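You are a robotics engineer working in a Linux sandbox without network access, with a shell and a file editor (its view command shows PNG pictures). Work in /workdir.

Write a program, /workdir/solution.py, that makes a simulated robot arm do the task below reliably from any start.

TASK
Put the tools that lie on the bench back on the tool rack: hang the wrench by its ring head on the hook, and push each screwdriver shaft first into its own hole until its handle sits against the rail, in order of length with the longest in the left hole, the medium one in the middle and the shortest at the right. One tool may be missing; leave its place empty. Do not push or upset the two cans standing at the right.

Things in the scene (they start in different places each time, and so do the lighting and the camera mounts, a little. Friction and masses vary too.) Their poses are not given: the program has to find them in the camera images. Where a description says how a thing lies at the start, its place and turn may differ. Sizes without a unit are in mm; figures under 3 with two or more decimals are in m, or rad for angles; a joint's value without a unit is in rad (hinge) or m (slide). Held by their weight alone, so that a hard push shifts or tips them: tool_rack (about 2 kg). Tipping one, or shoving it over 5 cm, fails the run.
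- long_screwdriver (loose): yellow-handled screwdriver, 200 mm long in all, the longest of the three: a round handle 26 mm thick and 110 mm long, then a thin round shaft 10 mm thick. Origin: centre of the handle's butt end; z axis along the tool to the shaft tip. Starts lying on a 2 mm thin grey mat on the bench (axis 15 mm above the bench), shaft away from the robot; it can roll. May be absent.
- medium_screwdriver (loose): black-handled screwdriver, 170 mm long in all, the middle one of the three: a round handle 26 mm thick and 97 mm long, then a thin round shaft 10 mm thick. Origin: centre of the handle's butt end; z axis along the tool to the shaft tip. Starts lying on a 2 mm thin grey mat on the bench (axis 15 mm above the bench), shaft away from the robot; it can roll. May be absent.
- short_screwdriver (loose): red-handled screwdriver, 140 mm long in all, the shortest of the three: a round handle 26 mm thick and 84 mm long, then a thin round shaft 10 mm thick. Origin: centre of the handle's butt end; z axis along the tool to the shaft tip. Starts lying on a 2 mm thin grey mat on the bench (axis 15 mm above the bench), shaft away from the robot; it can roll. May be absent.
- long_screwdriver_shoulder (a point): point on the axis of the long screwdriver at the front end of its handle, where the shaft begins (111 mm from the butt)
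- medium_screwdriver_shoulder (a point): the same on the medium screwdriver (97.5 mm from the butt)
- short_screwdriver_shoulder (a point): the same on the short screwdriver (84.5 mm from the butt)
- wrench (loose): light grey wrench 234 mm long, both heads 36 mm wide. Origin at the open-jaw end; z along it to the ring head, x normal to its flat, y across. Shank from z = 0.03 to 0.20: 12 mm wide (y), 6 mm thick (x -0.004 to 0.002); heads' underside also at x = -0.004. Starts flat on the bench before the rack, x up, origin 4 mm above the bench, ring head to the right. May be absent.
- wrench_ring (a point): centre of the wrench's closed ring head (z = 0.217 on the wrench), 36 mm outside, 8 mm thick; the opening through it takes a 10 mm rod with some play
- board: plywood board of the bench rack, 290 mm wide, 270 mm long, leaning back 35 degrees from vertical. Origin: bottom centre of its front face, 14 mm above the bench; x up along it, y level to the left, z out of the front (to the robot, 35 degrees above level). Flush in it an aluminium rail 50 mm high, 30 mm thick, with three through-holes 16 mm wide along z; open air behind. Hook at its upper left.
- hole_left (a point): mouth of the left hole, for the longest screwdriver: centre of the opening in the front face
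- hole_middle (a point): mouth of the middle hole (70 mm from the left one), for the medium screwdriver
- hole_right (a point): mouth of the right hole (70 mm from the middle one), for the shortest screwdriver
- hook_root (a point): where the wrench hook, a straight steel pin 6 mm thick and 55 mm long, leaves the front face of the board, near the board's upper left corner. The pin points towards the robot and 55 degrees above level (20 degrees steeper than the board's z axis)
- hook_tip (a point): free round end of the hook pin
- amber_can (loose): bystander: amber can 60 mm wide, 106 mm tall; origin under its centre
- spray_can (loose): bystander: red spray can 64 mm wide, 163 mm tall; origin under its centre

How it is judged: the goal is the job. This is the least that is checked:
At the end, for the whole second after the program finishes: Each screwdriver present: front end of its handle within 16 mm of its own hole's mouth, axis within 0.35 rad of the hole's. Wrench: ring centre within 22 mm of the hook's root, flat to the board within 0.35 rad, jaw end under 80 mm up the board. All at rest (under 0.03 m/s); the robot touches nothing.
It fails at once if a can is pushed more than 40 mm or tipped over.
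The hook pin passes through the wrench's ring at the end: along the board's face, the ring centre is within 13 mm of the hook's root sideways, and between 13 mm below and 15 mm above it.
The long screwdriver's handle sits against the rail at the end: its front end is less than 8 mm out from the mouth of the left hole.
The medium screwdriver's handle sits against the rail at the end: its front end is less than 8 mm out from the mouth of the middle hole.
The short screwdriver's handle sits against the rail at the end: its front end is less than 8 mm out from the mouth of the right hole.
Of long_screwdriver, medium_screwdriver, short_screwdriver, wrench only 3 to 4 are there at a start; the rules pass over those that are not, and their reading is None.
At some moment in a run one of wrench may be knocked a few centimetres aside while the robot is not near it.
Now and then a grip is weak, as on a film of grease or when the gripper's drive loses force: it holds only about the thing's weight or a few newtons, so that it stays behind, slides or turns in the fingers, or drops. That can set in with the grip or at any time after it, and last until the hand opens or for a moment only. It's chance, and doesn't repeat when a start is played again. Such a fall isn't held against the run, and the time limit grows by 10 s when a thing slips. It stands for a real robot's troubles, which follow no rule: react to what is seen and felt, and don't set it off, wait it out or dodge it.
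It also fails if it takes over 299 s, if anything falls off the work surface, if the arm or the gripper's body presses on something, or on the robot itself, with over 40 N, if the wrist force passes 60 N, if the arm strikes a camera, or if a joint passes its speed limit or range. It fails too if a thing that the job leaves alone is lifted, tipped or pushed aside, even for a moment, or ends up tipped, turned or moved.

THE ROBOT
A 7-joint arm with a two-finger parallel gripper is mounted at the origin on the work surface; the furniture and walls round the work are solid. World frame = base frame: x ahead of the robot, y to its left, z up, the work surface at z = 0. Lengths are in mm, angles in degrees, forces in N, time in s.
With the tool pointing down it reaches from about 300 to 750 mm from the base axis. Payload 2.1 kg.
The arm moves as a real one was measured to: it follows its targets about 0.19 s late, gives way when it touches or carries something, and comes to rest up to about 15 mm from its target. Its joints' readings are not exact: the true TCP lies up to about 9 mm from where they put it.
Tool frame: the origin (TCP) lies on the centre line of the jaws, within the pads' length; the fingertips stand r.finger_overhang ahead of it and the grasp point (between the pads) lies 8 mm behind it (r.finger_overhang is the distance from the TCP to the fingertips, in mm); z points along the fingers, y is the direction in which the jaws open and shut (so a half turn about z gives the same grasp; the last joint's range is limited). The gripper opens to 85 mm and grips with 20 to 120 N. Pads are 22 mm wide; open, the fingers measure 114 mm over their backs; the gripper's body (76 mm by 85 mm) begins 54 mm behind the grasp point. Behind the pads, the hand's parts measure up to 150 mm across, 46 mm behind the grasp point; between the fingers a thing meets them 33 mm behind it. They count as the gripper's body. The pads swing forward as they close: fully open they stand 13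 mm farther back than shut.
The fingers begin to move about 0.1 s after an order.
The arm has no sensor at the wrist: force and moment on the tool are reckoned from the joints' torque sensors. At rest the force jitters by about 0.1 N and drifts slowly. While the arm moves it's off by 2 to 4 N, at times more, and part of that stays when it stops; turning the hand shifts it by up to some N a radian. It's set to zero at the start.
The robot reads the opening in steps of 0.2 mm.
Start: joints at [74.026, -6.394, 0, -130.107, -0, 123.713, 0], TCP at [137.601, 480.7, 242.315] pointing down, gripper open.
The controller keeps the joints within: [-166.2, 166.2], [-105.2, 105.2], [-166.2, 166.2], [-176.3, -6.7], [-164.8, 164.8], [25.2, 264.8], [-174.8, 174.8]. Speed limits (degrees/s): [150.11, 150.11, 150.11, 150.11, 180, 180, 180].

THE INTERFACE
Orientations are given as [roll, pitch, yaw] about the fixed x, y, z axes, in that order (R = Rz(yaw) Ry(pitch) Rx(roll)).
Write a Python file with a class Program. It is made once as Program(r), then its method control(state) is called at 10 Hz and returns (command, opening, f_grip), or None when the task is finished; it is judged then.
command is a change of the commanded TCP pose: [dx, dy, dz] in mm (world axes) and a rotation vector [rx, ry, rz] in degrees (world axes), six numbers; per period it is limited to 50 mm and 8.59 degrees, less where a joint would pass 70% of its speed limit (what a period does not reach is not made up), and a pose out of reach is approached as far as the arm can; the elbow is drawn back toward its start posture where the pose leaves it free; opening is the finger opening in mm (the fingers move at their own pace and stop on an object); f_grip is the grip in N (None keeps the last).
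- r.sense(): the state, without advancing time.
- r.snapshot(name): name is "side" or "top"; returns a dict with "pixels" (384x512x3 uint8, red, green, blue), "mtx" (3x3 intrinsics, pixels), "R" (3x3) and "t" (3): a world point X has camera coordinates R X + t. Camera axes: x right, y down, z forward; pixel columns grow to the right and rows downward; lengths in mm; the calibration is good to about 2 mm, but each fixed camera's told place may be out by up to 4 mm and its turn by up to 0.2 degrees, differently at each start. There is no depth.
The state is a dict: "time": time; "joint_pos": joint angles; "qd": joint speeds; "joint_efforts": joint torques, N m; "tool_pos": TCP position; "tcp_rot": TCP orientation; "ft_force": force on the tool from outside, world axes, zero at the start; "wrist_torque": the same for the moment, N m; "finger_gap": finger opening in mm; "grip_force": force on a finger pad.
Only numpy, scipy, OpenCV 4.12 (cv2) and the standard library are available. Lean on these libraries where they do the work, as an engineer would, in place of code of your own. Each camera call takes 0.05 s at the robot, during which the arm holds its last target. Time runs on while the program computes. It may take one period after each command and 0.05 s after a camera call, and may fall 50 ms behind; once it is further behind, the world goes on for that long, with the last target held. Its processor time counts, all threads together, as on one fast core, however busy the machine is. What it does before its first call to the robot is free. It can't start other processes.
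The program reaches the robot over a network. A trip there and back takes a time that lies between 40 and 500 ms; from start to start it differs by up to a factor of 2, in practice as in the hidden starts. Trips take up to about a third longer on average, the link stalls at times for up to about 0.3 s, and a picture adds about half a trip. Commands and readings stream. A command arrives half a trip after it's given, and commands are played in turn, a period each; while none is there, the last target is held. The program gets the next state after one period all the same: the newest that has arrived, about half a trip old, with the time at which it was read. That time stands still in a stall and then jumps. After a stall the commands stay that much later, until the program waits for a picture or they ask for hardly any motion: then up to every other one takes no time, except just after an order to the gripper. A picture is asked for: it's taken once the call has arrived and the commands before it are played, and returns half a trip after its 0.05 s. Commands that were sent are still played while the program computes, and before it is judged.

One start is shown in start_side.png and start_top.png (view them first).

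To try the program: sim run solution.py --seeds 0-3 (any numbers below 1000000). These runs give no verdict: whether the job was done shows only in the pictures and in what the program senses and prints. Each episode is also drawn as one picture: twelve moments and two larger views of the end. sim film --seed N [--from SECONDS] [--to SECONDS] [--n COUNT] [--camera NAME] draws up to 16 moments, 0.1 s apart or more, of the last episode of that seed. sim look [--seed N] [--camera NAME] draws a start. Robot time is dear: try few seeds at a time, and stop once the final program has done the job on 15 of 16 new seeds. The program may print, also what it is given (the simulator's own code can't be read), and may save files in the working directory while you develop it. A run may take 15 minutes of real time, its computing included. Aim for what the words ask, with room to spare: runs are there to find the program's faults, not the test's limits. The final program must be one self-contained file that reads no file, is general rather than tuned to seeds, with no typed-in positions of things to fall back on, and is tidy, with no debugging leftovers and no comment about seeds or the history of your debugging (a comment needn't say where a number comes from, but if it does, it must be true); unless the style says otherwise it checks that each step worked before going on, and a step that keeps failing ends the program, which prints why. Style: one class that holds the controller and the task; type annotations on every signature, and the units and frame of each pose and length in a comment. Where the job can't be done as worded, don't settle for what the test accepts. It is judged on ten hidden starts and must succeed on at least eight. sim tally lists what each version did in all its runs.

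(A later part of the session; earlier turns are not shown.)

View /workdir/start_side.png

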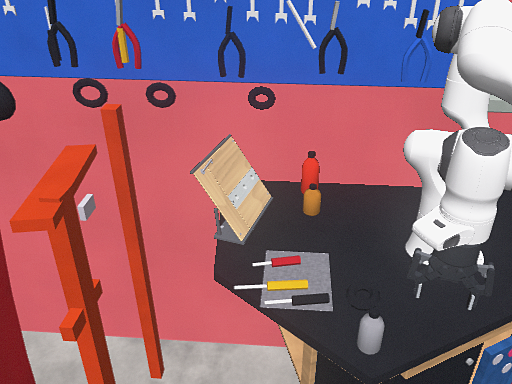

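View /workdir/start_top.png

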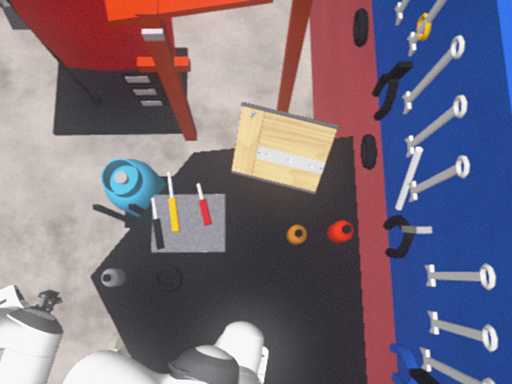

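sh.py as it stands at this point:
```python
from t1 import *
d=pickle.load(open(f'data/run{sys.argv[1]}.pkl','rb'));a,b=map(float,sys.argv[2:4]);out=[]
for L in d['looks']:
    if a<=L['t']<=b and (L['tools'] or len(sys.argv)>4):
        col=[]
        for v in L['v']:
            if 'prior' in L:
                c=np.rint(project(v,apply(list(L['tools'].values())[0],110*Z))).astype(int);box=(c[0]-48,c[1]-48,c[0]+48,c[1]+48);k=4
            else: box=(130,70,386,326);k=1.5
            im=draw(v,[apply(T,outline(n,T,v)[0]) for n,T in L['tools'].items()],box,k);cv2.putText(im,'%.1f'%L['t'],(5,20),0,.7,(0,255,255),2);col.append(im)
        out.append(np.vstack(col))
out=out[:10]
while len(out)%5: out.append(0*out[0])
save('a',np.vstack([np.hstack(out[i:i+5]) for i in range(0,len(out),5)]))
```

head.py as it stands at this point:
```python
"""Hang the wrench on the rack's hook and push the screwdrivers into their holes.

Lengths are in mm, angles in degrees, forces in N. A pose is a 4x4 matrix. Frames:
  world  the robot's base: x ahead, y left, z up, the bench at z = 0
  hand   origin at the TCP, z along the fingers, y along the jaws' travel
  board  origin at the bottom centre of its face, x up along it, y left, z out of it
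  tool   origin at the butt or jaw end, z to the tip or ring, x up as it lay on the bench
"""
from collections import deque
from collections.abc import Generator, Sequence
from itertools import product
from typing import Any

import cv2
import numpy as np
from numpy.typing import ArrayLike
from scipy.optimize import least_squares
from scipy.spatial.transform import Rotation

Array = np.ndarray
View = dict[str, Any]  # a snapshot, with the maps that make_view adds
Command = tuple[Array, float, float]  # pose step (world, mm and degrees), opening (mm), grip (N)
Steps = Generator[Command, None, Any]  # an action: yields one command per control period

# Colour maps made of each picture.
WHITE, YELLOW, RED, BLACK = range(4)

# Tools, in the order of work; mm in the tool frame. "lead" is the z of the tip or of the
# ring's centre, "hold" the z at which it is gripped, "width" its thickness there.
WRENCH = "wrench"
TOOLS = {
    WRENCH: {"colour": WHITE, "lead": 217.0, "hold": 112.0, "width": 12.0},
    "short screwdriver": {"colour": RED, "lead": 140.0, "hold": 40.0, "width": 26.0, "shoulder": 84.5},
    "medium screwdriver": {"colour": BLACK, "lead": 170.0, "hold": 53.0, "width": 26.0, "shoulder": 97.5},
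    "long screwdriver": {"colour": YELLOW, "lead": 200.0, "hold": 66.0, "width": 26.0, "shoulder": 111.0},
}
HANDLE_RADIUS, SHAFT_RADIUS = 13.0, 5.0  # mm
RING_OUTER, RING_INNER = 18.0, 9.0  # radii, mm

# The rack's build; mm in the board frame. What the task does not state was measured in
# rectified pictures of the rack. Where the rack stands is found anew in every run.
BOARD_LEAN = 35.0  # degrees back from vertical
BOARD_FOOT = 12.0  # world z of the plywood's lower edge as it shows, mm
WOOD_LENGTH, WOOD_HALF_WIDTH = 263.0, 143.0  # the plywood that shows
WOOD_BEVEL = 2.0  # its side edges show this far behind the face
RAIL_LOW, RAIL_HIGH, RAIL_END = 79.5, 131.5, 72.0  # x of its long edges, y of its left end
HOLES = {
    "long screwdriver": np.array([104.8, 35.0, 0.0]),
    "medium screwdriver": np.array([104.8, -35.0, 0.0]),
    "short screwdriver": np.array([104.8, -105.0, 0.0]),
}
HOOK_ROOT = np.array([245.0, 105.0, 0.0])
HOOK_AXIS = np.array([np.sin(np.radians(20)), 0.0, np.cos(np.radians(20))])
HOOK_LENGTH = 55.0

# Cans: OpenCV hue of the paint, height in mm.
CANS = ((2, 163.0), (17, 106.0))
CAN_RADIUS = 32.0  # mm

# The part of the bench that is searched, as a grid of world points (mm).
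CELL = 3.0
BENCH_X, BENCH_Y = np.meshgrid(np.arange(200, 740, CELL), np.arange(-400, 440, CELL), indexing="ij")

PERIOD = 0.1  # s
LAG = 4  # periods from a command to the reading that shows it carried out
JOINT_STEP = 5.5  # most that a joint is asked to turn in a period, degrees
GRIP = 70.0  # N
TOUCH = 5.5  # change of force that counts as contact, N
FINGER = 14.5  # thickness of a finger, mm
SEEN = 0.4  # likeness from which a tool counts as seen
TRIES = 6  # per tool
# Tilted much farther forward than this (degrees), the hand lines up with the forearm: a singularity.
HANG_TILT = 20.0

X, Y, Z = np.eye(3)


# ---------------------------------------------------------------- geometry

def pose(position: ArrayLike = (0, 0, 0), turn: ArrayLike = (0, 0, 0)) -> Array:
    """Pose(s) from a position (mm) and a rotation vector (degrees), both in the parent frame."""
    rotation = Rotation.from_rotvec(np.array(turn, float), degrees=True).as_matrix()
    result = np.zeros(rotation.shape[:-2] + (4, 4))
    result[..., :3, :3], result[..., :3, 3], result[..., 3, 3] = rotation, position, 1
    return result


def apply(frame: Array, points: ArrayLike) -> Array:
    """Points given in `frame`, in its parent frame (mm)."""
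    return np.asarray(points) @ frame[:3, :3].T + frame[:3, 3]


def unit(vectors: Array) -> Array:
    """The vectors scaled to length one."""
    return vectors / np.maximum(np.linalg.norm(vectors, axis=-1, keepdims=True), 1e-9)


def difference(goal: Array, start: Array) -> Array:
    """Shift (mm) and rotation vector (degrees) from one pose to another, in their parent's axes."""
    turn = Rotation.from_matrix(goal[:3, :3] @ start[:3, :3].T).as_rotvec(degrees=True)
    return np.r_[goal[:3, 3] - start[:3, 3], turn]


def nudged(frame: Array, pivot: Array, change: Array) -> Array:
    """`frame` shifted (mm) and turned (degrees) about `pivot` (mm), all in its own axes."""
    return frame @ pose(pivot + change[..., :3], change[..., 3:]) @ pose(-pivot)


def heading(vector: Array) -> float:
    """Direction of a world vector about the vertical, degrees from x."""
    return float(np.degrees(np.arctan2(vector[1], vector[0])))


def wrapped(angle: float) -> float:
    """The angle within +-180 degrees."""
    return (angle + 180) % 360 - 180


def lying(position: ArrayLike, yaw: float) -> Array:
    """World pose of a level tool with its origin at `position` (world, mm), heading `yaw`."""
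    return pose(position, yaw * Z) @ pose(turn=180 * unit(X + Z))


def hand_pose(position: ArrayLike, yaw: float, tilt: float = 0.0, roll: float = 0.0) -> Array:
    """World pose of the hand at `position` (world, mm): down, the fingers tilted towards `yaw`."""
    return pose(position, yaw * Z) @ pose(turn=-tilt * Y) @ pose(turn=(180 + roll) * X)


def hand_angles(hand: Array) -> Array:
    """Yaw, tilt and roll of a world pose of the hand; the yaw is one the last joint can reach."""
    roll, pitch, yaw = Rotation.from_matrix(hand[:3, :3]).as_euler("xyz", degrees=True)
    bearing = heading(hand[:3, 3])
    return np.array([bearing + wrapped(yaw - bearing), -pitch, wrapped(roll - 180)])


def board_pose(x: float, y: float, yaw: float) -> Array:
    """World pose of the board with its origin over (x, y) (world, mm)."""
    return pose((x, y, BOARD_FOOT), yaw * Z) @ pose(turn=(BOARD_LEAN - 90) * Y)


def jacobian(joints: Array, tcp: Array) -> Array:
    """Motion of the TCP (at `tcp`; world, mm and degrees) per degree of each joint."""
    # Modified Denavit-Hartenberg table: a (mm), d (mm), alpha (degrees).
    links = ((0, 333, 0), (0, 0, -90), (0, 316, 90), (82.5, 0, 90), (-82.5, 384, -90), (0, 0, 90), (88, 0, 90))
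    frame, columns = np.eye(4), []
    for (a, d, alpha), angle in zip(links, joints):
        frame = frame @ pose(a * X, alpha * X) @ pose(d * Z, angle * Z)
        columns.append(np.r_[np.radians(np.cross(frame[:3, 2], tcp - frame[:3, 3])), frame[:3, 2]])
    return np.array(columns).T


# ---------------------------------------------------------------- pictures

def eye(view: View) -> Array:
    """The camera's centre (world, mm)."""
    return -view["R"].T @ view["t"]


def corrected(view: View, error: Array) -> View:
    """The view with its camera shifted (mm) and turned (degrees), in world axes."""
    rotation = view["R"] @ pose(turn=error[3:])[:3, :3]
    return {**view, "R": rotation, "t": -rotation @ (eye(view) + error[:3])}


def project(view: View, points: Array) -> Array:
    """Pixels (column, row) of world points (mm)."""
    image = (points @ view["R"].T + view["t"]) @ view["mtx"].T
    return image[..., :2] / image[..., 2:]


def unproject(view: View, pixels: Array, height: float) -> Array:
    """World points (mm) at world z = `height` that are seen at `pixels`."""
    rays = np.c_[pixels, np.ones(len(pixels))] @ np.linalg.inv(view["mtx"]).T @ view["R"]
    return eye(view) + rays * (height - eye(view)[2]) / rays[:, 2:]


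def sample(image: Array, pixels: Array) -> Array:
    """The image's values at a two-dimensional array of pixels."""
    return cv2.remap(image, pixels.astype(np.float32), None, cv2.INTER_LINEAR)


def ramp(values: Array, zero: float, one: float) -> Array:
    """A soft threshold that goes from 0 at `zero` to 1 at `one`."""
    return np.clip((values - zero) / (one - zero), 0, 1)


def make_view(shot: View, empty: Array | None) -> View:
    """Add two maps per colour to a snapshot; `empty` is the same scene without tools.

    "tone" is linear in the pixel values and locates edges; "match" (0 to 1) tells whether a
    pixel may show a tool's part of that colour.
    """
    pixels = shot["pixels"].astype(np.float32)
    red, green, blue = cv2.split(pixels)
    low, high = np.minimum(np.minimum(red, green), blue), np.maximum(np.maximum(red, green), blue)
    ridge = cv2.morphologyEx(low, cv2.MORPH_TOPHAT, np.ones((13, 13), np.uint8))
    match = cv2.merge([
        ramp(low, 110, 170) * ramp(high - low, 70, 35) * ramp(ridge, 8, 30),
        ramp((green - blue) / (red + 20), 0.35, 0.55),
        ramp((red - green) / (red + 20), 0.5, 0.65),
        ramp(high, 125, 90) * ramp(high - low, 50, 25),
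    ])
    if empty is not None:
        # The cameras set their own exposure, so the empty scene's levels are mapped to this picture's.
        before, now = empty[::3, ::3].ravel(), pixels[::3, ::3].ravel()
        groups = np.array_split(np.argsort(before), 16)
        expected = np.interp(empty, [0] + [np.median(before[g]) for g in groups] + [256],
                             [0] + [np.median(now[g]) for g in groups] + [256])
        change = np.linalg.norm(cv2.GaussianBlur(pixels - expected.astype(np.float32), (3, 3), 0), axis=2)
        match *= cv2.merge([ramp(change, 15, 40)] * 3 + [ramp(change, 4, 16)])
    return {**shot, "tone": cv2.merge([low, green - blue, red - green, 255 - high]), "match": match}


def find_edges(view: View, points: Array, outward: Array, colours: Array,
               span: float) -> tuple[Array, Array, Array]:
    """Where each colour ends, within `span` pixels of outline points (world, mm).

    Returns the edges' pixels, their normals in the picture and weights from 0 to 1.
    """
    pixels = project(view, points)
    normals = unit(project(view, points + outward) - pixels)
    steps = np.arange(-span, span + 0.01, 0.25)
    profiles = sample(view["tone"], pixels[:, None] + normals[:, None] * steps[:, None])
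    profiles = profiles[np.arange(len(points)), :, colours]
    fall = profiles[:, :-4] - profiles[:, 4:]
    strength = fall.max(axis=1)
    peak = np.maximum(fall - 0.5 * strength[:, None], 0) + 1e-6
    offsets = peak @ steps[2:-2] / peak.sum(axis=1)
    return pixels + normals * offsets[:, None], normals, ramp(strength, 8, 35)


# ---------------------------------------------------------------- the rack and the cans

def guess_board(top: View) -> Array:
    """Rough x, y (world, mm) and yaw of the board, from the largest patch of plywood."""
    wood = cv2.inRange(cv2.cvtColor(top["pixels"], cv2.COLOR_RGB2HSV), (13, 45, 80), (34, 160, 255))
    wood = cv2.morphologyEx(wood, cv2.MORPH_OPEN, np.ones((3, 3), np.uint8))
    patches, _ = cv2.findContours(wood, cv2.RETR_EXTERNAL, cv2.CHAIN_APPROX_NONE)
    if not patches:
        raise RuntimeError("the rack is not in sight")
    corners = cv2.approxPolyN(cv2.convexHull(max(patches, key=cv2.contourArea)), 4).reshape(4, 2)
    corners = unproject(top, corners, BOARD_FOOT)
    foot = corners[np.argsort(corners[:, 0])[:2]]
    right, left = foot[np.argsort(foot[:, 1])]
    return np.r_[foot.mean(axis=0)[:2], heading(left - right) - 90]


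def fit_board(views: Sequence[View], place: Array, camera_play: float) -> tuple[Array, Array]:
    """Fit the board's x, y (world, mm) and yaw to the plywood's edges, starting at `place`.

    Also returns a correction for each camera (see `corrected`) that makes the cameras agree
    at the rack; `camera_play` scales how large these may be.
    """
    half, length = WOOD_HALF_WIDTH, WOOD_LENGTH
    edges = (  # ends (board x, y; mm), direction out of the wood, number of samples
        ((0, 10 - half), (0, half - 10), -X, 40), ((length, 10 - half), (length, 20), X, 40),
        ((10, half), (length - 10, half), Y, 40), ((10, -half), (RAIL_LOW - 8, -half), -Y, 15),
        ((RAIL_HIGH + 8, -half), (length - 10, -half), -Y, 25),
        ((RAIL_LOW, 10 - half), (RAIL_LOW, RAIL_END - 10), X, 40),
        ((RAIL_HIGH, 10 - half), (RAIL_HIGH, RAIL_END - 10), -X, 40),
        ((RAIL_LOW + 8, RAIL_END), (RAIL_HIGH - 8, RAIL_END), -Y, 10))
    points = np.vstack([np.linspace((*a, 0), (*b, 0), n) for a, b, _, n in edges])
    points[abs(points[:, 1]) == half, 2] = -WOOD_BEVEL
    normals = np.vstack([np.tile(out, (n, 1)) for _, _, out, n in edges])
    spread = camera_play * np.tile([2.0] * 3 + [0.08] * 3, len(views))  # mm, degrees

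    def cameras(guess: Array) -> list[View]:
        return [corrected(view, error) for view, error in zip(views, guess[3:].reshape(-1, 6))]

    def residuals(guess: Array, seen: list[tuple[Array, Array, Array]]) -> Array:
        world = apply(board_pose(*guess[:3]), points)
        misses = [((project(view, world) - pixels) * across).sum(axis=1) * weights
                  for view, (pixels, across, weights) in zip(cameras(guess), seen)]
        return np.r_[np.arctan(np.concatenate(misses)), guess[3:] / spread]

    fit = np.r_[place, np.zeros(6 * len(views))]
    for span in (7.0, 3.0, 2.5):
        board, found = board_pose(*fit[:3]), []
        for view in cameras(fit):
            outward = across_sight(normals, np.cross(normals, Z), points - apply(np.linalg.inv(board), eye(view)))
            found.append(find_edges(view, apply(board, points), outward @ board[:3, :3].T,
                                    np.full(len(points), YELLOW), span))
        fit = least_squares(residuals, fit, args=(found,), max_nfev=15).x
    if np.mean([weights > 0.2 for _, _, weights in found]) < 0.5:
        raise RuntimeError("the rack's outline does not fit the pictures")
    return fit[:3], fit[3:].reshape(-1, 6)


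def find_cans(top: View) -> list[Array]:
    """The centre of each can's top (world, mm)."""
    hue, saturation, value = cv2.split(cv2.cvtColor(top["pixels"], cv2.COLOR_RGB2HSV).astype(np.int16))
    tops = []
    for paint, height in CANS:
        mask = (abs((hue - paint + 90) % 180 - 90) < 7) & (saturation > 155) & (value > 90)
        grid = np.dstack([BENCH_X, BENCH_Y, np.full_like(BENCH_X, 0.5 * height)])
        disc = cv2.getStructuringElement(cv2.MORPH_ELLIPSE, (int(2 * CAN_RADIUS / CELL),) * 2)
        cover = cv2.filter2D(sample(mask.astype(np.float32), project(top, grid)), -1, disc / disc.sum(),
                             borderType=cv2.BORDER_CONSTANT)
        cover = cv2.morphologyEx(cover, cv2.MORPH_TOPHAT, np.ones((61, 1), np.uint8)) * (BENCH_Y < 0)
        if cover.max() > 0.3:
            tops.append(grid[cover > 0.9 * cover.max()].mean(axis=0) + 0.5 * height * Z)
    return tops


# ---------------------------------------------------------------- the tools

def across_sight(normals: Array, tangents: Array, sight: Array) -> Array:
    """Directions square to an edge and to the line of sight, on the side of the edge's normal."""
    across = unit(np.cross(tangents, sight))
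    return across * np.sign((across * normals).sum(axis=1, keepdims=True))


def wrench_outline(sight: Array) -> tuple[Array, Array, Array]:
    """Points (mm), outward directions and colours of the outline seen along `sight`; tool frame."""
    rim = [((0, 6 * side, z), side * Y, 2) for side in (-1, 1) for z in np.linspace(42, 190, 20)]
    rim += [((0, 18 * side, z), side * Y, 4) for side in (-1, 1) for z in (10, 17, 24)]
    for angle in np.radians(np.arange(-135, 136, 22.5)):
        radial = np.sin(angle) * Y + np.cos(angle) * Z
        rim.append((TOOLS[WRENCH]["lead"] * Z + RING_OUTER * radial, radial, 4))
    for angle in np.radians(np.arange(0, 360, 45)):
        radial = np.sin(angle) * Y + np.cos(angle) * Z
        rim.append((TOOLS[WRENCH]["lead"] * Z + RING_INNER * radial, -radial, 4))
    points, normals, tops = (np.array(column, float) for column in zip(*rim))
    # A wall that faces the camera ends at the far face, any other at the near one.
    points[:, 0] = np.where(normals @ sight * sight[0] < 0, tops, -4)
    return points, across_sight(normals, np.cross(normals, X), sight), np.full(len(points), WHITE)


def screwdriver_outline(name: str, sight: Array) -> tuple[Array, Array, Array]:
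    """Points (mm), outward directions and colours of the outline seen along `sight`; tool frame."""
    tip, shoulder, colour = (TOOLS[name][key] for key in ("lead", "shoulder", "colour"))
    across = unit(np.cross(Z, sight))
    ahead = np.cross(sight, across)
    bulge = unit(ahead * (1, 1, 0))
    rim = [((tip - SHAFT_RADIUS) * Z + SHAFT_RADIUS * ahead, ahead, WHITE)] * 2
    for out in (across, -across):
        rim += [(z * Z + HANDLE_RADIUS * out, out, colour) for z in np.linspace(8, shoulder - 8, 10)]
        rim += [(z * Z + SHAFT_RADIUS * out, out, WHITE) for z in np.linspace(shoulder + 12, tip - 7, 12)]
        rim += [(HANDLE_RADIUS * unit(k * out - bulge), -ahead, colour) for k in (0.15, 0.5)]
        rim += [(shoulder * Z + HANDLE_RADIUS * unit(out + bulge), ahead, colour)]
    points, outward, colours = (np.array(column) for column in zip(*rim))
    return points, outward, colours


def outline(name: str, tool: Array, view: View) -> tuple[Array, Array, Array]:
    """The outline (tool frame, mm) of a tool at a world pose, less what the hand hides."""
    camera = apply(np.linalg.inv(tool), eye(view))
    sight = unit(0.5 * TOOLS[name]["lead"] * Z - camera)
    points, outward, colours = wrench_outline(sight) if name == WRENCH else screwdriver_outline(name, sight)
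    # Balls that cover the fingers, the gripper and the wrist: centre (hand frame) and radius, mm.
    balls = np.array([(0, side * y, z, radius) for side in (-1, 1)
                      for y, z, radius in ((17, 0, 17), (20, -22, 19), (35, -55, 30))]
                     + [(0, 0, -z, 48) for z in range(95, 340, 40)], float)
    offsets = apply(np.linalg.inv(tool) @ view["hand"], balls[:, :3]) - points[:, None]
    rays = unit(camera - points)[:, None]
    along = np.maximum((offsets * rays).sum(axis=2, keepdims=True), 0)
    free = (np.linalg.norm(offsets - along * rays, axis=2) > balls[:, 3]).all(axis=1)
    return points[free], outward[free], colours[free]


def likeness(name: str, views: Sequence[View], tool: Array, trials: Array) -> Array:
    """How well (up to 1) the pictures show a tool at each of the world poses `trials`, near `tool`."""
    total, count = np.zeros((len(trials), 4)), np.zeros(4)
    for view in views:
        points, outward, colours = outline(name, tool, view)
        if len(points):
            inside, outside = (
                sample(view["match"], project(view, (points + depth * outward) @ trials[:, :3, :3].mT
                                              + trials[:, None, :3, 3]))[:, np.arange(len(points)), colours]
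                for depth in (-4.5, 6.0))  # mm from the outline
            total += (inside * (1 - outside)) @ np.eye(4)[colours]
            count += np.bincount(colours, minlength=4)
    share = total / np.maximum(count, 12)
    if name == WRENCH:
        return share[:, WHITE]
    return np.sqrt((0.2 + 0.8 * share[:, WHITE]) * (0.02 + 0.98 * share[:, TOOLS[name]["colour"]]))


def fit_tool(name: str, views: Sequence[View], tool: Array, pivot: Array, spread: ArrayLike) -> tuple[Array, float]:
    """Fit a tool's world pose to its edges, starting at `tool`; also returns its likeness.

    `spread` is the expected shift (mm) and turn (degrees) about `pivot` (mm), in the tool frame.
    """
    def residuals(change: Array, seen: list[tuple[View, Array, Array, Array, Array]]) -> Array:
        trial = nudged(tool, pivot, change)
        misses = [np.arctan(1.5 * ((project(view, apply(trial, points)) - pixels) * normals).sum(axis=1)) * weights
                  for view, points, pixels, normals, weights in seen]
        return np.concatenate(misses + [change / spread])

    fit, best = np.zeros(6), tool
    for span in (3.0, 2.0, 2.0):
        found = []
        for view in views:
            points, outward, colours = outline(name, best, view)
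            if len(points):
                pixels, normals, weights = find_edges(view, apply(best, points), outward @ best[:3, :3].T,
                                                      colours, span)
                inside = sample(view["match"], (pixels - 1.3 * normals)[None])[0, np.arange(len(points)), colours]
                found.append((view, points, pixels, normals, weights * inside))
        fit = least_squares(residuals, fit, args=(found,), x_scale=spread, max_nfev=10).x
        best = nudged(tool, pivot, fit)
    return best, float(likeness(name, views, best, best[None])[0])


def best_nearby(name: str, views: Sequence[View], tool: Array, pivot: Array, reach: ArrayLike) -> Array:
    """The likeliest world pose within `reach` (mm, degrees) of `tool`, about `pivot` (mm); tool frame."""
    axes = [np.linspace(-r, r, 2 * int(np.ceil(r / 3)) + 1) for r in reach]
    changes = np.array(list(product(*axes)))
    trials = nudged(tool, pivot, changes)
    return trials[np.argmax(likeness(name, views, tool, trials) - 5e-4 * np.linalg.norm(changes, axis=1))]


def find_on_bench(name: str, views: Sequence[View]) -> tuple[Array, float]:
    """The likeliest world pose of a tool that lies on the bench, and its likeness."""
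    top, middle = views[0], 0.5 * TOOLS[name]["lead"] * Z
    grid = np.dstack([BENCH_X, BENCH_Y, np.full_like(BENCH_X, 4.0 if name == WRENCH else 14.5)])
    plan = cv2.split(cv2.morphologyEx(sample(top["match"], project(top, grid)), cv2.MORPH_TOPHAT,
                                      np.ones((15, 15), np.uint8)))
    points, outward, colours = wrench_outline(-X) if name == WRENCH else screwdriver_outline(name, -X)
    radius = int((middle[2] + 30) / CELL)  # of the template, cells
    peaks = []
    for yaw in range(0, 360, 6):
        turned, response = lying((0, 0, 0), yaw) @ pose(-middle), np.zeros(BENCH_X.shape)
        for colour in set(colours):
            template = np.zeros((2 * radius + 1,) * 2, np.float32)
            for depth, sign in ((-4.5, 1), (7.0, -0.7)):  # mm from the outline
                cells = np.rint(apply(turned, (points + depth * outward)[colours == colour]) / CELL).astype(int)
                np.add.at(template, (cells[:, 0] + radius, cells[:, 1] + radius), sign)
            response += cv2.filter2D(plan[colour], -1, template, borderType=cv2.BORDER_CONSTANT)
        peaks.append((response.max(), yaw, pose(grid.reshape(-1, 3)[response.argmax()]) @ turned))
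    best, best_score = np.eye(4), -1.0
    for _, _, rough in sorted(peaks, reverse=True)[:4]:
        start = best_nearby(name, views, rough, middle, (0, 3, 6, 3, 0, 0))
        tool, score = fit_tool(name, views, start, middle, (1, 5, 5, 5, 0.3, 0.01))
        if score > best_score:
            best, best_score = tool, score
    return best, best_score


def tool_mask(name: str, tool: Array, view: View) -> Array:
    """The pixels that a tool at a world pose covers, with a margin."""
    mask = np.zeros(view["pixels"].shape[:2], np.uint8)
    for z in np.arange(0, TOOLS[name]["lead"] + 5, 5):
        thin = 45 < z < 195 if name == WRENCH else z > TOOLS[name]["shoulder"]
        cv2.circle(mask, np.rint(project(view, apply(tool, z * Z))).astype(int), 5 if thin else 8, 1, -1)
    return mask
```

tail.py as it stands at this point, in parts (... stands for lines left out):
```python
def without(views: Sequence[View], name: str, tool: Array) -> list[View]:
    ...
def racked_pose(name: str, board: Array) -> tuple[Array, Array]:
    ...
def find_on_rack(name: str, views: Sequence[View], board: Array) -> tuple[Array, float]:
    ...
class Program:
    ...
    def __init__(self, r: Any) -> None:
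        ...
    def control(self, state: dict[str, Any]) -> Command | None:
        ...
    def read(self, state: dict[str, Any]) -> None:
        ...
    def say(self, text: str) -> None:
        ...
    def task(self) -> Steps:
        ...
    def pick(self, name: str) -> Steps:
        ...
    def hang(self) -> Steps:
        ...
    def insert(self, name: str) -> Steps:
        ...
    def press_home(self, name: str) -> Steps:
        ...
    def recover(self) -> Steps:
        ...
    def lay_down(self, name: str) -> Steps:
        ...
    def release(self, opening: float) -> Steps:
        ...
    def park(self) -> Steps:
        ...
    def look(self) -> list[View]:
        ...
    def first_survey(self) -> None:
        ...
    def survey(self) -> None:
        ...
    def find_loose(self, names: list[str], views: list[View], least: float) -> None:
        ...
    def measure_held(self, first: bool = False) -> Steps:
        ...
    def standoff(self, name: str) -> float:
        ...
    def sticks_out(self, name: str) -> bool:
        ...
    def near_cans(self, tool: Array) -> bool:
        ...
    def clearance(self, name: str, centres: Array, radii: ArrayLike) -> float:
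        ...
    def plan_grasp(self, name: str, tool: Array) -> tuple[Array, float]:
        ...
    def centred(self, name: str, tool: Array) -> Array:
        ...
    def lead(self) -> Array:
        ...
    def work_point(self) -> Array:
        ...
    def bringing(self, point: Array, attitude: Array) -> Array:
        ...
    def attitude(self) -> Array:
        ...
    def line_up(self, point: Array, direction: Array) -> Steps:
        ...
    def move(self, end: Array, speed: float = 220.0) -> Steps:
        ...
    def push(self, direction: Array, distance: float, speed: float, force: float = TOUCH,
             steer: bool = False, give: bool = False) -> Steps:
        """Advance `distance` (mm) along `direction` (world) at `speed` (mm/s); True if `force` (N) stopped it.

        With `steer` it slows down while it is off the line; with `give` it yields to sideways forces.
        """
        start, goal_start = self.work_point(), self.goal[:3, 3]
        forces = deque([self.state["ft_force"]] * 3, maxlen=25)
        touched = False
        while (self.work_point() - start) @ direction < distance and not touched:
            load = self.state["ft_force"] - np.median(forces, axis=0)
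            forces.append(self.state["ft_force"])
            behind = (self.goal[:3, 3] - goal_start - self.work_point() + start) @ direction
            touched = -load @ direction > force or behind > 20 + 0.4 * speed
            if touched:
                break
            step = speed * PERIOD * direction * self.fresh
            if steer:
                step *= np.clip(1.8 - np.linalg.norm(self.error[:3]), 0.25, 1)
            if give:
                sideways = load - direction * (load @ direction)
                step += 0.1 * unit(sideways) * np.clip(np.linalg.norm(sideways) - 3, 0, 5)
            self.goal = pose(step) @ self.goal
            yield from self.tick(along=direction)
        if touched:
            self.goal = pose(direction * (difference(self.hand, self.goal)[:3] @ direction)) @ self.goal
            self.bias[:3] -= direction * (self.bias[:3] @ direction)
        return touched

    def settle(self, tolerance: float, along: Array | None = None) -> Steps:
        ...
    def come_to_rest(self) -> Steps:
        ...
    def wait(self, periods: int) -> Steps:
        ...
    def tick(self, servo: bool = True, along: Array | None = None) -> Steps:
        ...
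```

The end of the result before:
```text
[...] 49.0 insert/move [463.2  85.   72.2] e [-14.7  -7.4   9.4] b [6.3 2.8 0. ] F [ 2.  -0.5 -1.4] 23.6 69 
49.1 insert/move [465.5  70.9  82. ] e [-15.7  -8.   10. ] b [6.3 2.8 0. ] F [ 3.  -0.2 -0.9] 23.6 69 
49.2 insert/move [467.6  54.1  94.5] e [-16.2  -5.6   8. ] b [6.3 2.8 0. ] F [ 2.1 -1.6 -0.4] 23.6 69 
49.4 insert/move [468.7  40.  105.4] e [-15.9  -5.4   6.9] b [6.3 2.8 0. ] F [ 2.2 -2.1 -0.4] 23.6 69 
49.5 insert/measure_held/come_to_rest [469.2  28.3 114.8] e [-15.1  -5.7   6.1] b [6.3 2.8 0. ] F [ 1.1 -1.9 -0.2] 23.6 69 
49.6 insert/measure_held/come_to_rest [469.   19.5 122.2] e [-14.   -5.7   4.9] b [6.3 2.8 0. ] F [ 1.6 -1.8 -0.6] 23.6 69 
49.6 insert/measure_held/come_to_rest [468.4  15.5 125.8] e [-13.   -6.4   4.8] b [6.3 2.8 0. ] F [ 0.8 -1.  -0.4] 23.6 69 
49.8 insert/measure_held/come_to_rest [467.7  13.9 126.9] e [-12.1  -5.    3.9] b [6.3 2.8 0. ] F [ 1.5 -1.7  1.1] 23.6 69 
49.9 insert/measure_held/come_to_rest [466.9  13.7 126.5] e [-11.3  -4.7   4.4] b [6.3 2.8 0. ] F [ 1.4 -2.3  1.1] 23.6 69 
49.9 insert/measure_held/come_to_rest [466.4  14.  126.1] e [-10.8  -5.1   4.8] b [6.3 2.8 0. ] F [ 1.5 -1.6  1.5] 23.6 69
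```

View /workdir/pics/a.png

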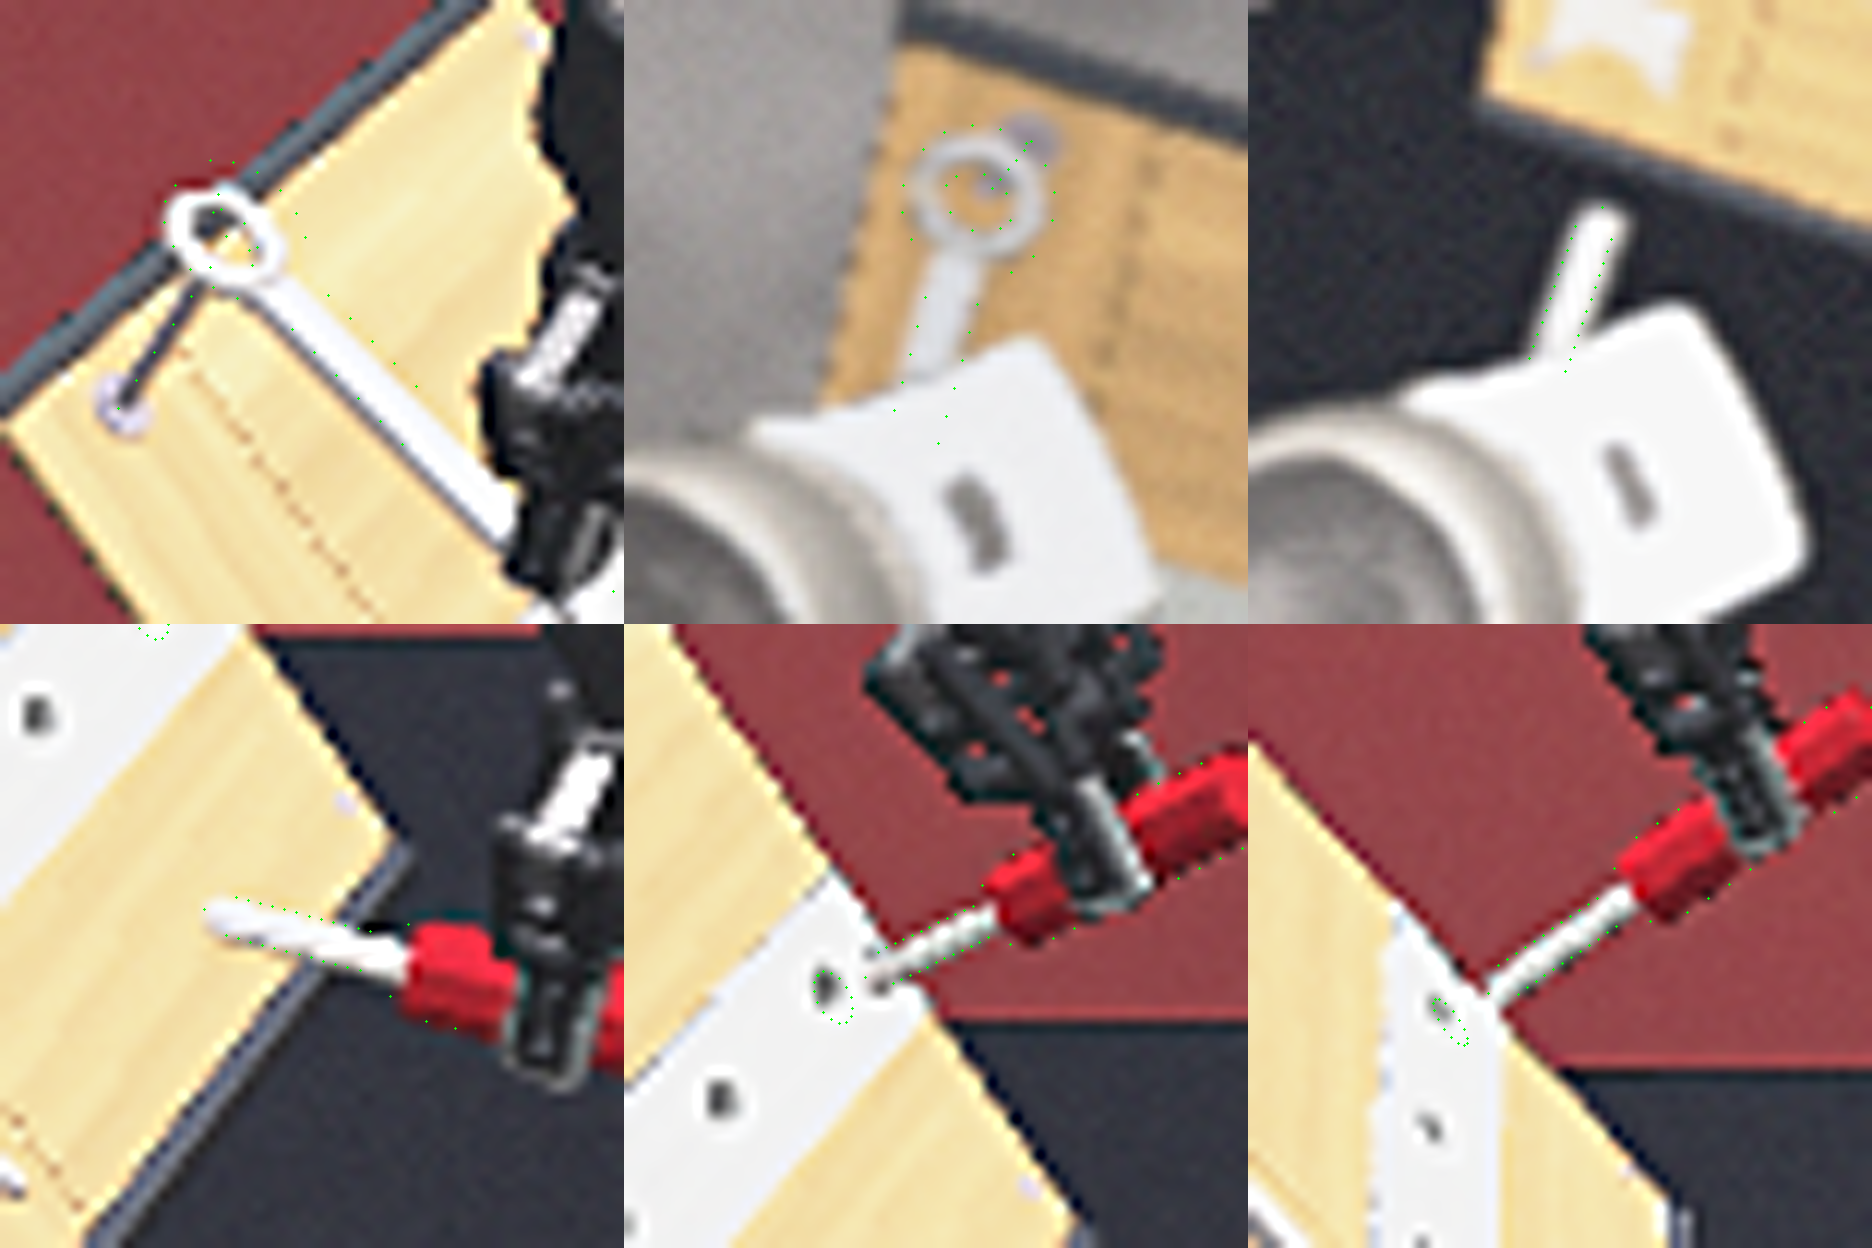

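```bash
cd /workdir; python3 - <<'E'
s=open('head.py').read()
def rep(a,b):
    global s
    assert a in s,a
    s=s.replace(a,b)
rep("RING_OUTER, RING_INNER = 18.0, 9.0","RING_OUTER, RING_INNER = 17.5, 10.5")
rep('''    # A wall that faces the camera ends at the far face, any other at the near one.
    points[:, 0] = np.where(normals @ sight * sight[0] < 0, tops, -4)
''','''    # A wall that faces the camera may be lit or dark, so the white is taken to end half-way down it.
    points[:, 0] = np.where(normals @ sight > 0, tops, 0.5 * (tops - 4))
''')
rep("[((tip - SHAFT_RADIUS) * Z + SHAFT_RADIUS * ahead, ahead, WHITE)] * 2","[(tip * Z + SHAFT_RADIUS * bulge, ahead, WHITE)] * 2")
rep("+ [(0, 0, -z, 48) for z in range(95, 340, 40)], float)","+ [(0, 0, -z, 48) for z in range(95, 340, 40)]\n                     + [(45, -45, -195, 42), (-88, 0, -270, 65), (-88, 70, -270, 60)], float)")
rep("for depth in (-4.5, 6.0))","for depth in (-4.0, 6.0))")
rep('''    def residuals(change: Array, seen: list[tuple[View, Array, Array, Array, Array]]) -> Array:
        trial = nudged(tool, pivot, change)
        misses = [np.arctan(1.5 * ((project(view, apply(trial, points)) - pixels) * normals).sum(axis=1)) * weights
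                  for view, points, pixels, normals, weights in seen]
        return np.concatenate(misses + [change / spread])

    fit, best = np.zeros(6), tool
    for span in (3.0, 2.0, 2.0):
        found = []
        for view in views:
''','''    # Bright parts look larger than they are: that glow (pixels) is fitted too, per camera for metal and handle.
    scale = np.r_[spread, np.full(2 * len(views), 0.7)]

    def residuals(guess: Array, seen: list[tuple[View, Array, Array, Array, Array, Array]]) -> Array:
        trial, misses = nudged(tool, pivot, guess[:6]), []
        for view, points, glow, pixels, normals, weights in seen:
            miss = ((project(view, apply(trial, points)) - pixels) * normals).sum(axis=1) + guess[glow]
            misses.append(2 * np.arctan(miss) * weights)
        return np.concatenate(misses + [guess / scale])

    fit, best = np.zeros(len(scale)), tool
    for span in (3.0, 2.25, 2.25):
        found = []
        for index, view in enumerate(views):
''')
rep("found.append((view, points, pixels,","found.append((view, points, 6 + 2 * index + (colours != WHITE), pixels,")
rep("x_scale=spread, max_nfev=10).x\n        best = nudged(tool, pivot, fit)","x_scale=scale, max_nfev=8).x\n        best = nudged(tool, pivot, fit[:6])")
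open('head.py','w').write(s)
s=open('tail.py').read()
a=s.index("        start, goal_start = self.work_point()");b=s.index("            step = speed * PERIOD")
s=s[:a]+'''        start, goal_start = self.work_point(), self.goal[:3, 3]
        free = [self.state["ft_force"]]  # readings over the first few mm, taken as the force's zero
        recent = deque(free, maxlen=2)
        touched = False
        while (gone := (self.work_point() - start) @ direction) < distance:
            ordered = (self.goal[:3, 3] - goal_start) @ direction
            if self.fresh:
                recent.append(self.state["ft_force"])
                if gone < 6 and ordered < 14:
                    free.append(self.state["ft_force"])
            load = np.mean(recent, axis=0) - np.median(free[-9:], axis=0)
            touched = -load @ direction > force or ordered - gone > 20 + 0.4 * speed
            if touched:
                break
'''+s[b:]
open('tail.py','w').write(s)
E
cat > e2tail.py <<'E'
class Program(Program):
    def task(s):
        s.first_survey(); n='short screwdriver'
        yield from s.pick(n)
        P=[((440,0,130),-20,14,0),((440,100,130),-20,14,0),((440,0,130),-20,14,0),((440,-100,150),-20,16,0),((440,0,130),-20,14,0),((430,200,100),-30,10,0),((540,120,120),-50,10,0),((530,0,240),0,22,0),((500,-200,220),-20,22,0),((480,-100,170),-20,0,40),((480,-100,170),20,15,0),((490,-130,180),-20,-29,55),((490,-130,180),-20,-29,40),((490,-130,180),-20,-29,25)]
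        for p,y,t,r in P:
            yield from s.move(hand_pose(p,y,t,-r),150)
            try: yield from s.measure_held(True)
            except RuntimeError: pass
        up,left,out=s.board[:3,:3].T; mouth=apply(s.board,HOLES[n])
        yield from s.move(s.bringing(mouth+40*out,s.attitude()),100)
        yield from s.line_up(mouth+15*out,-out)
        for a,b in[(0,12),(0,6),(0,3),(0,0),(0,-3),(0,-6),(0,-9)]:
            yield from s.move(s.bringing(mouth+12*out+a*up+b*left,s.attitude()),50)
            yield from s.settle(.8,along=-out)
            t=yield from s.push(-out,(s.work_point()-mouth)@out+9,10,2.0,steer=True)
            s.say(f'tap {a} {b} {t} {s.board[:3,:3].T@(s.work_point()-mouth)}')
            yield from s.come_to_rest()
            s.look(); s.looks[-1].update(tools={n:s.hand@s.held},prior=s.held)
            yield from s.move(pose(18*out)@s.goal,50)
        yield from s.park(); s.survey()
E
cat head.py tail.py devtail.py e2tail.py > e2.py; sim run e2.py --seeds 5; mv data/r_*.pkl data/run905.pkl; python3 sh.py 905 35 70
```

View /workdir/pics/a.png

```text
seed 5: ran (106.16 s, 3.41 s of it while the program computed)
  peaks (forces smoothed over 0.04 s; joint_speed as a share of its limit): {'wrist_N': 7.45, 'joint_speed': 0.45}
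  printed:
    FILE data/r_1799217386296155.pkl
      0.0 s  On the bench: wrench, short screwdriver, medium screwdriver, long screwdriver.
     13.7 s    meas 1 [0.91] dlead(tool) [ 3.5  0.8 -2.7] rot [-0.4  0.6 -0. ] gap 23.8 f 69
     15.6 s    meas 1 [0.86] dlead(tool) [-1.1  0.5 -0.5] rot [-0.1 -0.9 -0. ] gap 23.8 f 69
     17.4 s    meas 1 [0.89] dlead(tool) [ 0.2 -0.6 -0. ] rot [-0.4  0.2 -0. ] gap 23.8 f 69
     19.2 s    meas 1 [0.93] dlead(tool) [-0.6 -0.6  0.9] rot [-0.2 -0.1  0. ] gap 23.8 f 69
     21.0 s    meas 1 [0.9] dlead(tool) [ 0.4  0.9 -1. ] rot [-0.   0.1 -0. ] gap 23.8 f 69
     23.7 s    meas 1 [0.81] dlead(tool) [0.  1.3 0.3] rot [-0.5 -0.9 -0. ] gap 23.8 f 69
     25.9 s    meas 1 [0.77] dlead(tool) [ 2.7  0.5 -2.5] rot [ 1.   2.4 -0. ] gap 23.8 f 69
     29.0 s    meas 1 [0.96] dlead(tool) [-1.7 -4.3  1.2] rot [ 0.4 -0.9  0. ] gap 23.8 f 69
     31.7 s    meas 1 [0.83] dlead(tool) [-1.7  0.2  1.7] rot [ 0.1 -1.3  0. ] gap 23.8 f 69
     34.8 s    meas 1 [0.88] dlead(tool) [ 4.2  2.  -3.6] rot [-0.6  2.3  0. ] gap 23.8 f 69
     37.9 s    meas 1 [0.89] dlead(tool) [-2.2 -4.4  4.9] rot [-0.4 -0.1 -0. ] gap 23.8 f 69
     43.5 s    meas 1 [0.8] dlead(tool) [ 0.2  1.7 -7.3] rot [ 0.4 -1.5  0. ] gap 23.8 f 69
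     45.1 s    meas 1 [0.49, 0.48] dlead(tool) [ 0.8 -0.1  2. ] rot [-0.2  0.5  0. ] gap 23.8 f 69
     47.1 s    meas 1 [0.78] dlead(tool) [-1.6 -1.6  2.1] rot [-0.  -0.2  0. ] gap 23.8 f 69
     51.3 s    meas 0 [0.69] dlead(tool) [-0.9  0.  -0. ] rot [ 0.  -0.5 -0. ] gap 23.8 f 69
     58.7 s  tap 0 12 True [-1.3 11.7  1.3]
     65.3 s  tap 0 6 True [1.9 6.1 0.3]
     73.8 s  tap 0 3 True [1.  2.5 0.2]
     78.7 s  tap 0 0 True [0.6 0.3 0.1]
     86.0 s  tap 0 -3 False [-0.2 -3.6 -9.6]
     91.8 s  tap 0 -6 True [-0.4 -6.2 -0. ]
     97.6 s  tap 0 -9 True [ 0.7 -9.3  0.3]
    103.0 s    survey [0.01, 0.1, 0.15, 0.06] dB 0.7  | wre[485. -13.]-86d lon[360. 178.]6d med[360. 234.]7d
seed 5 drawn, picture: /workdir/pics/film_19_5.png
1 run
```

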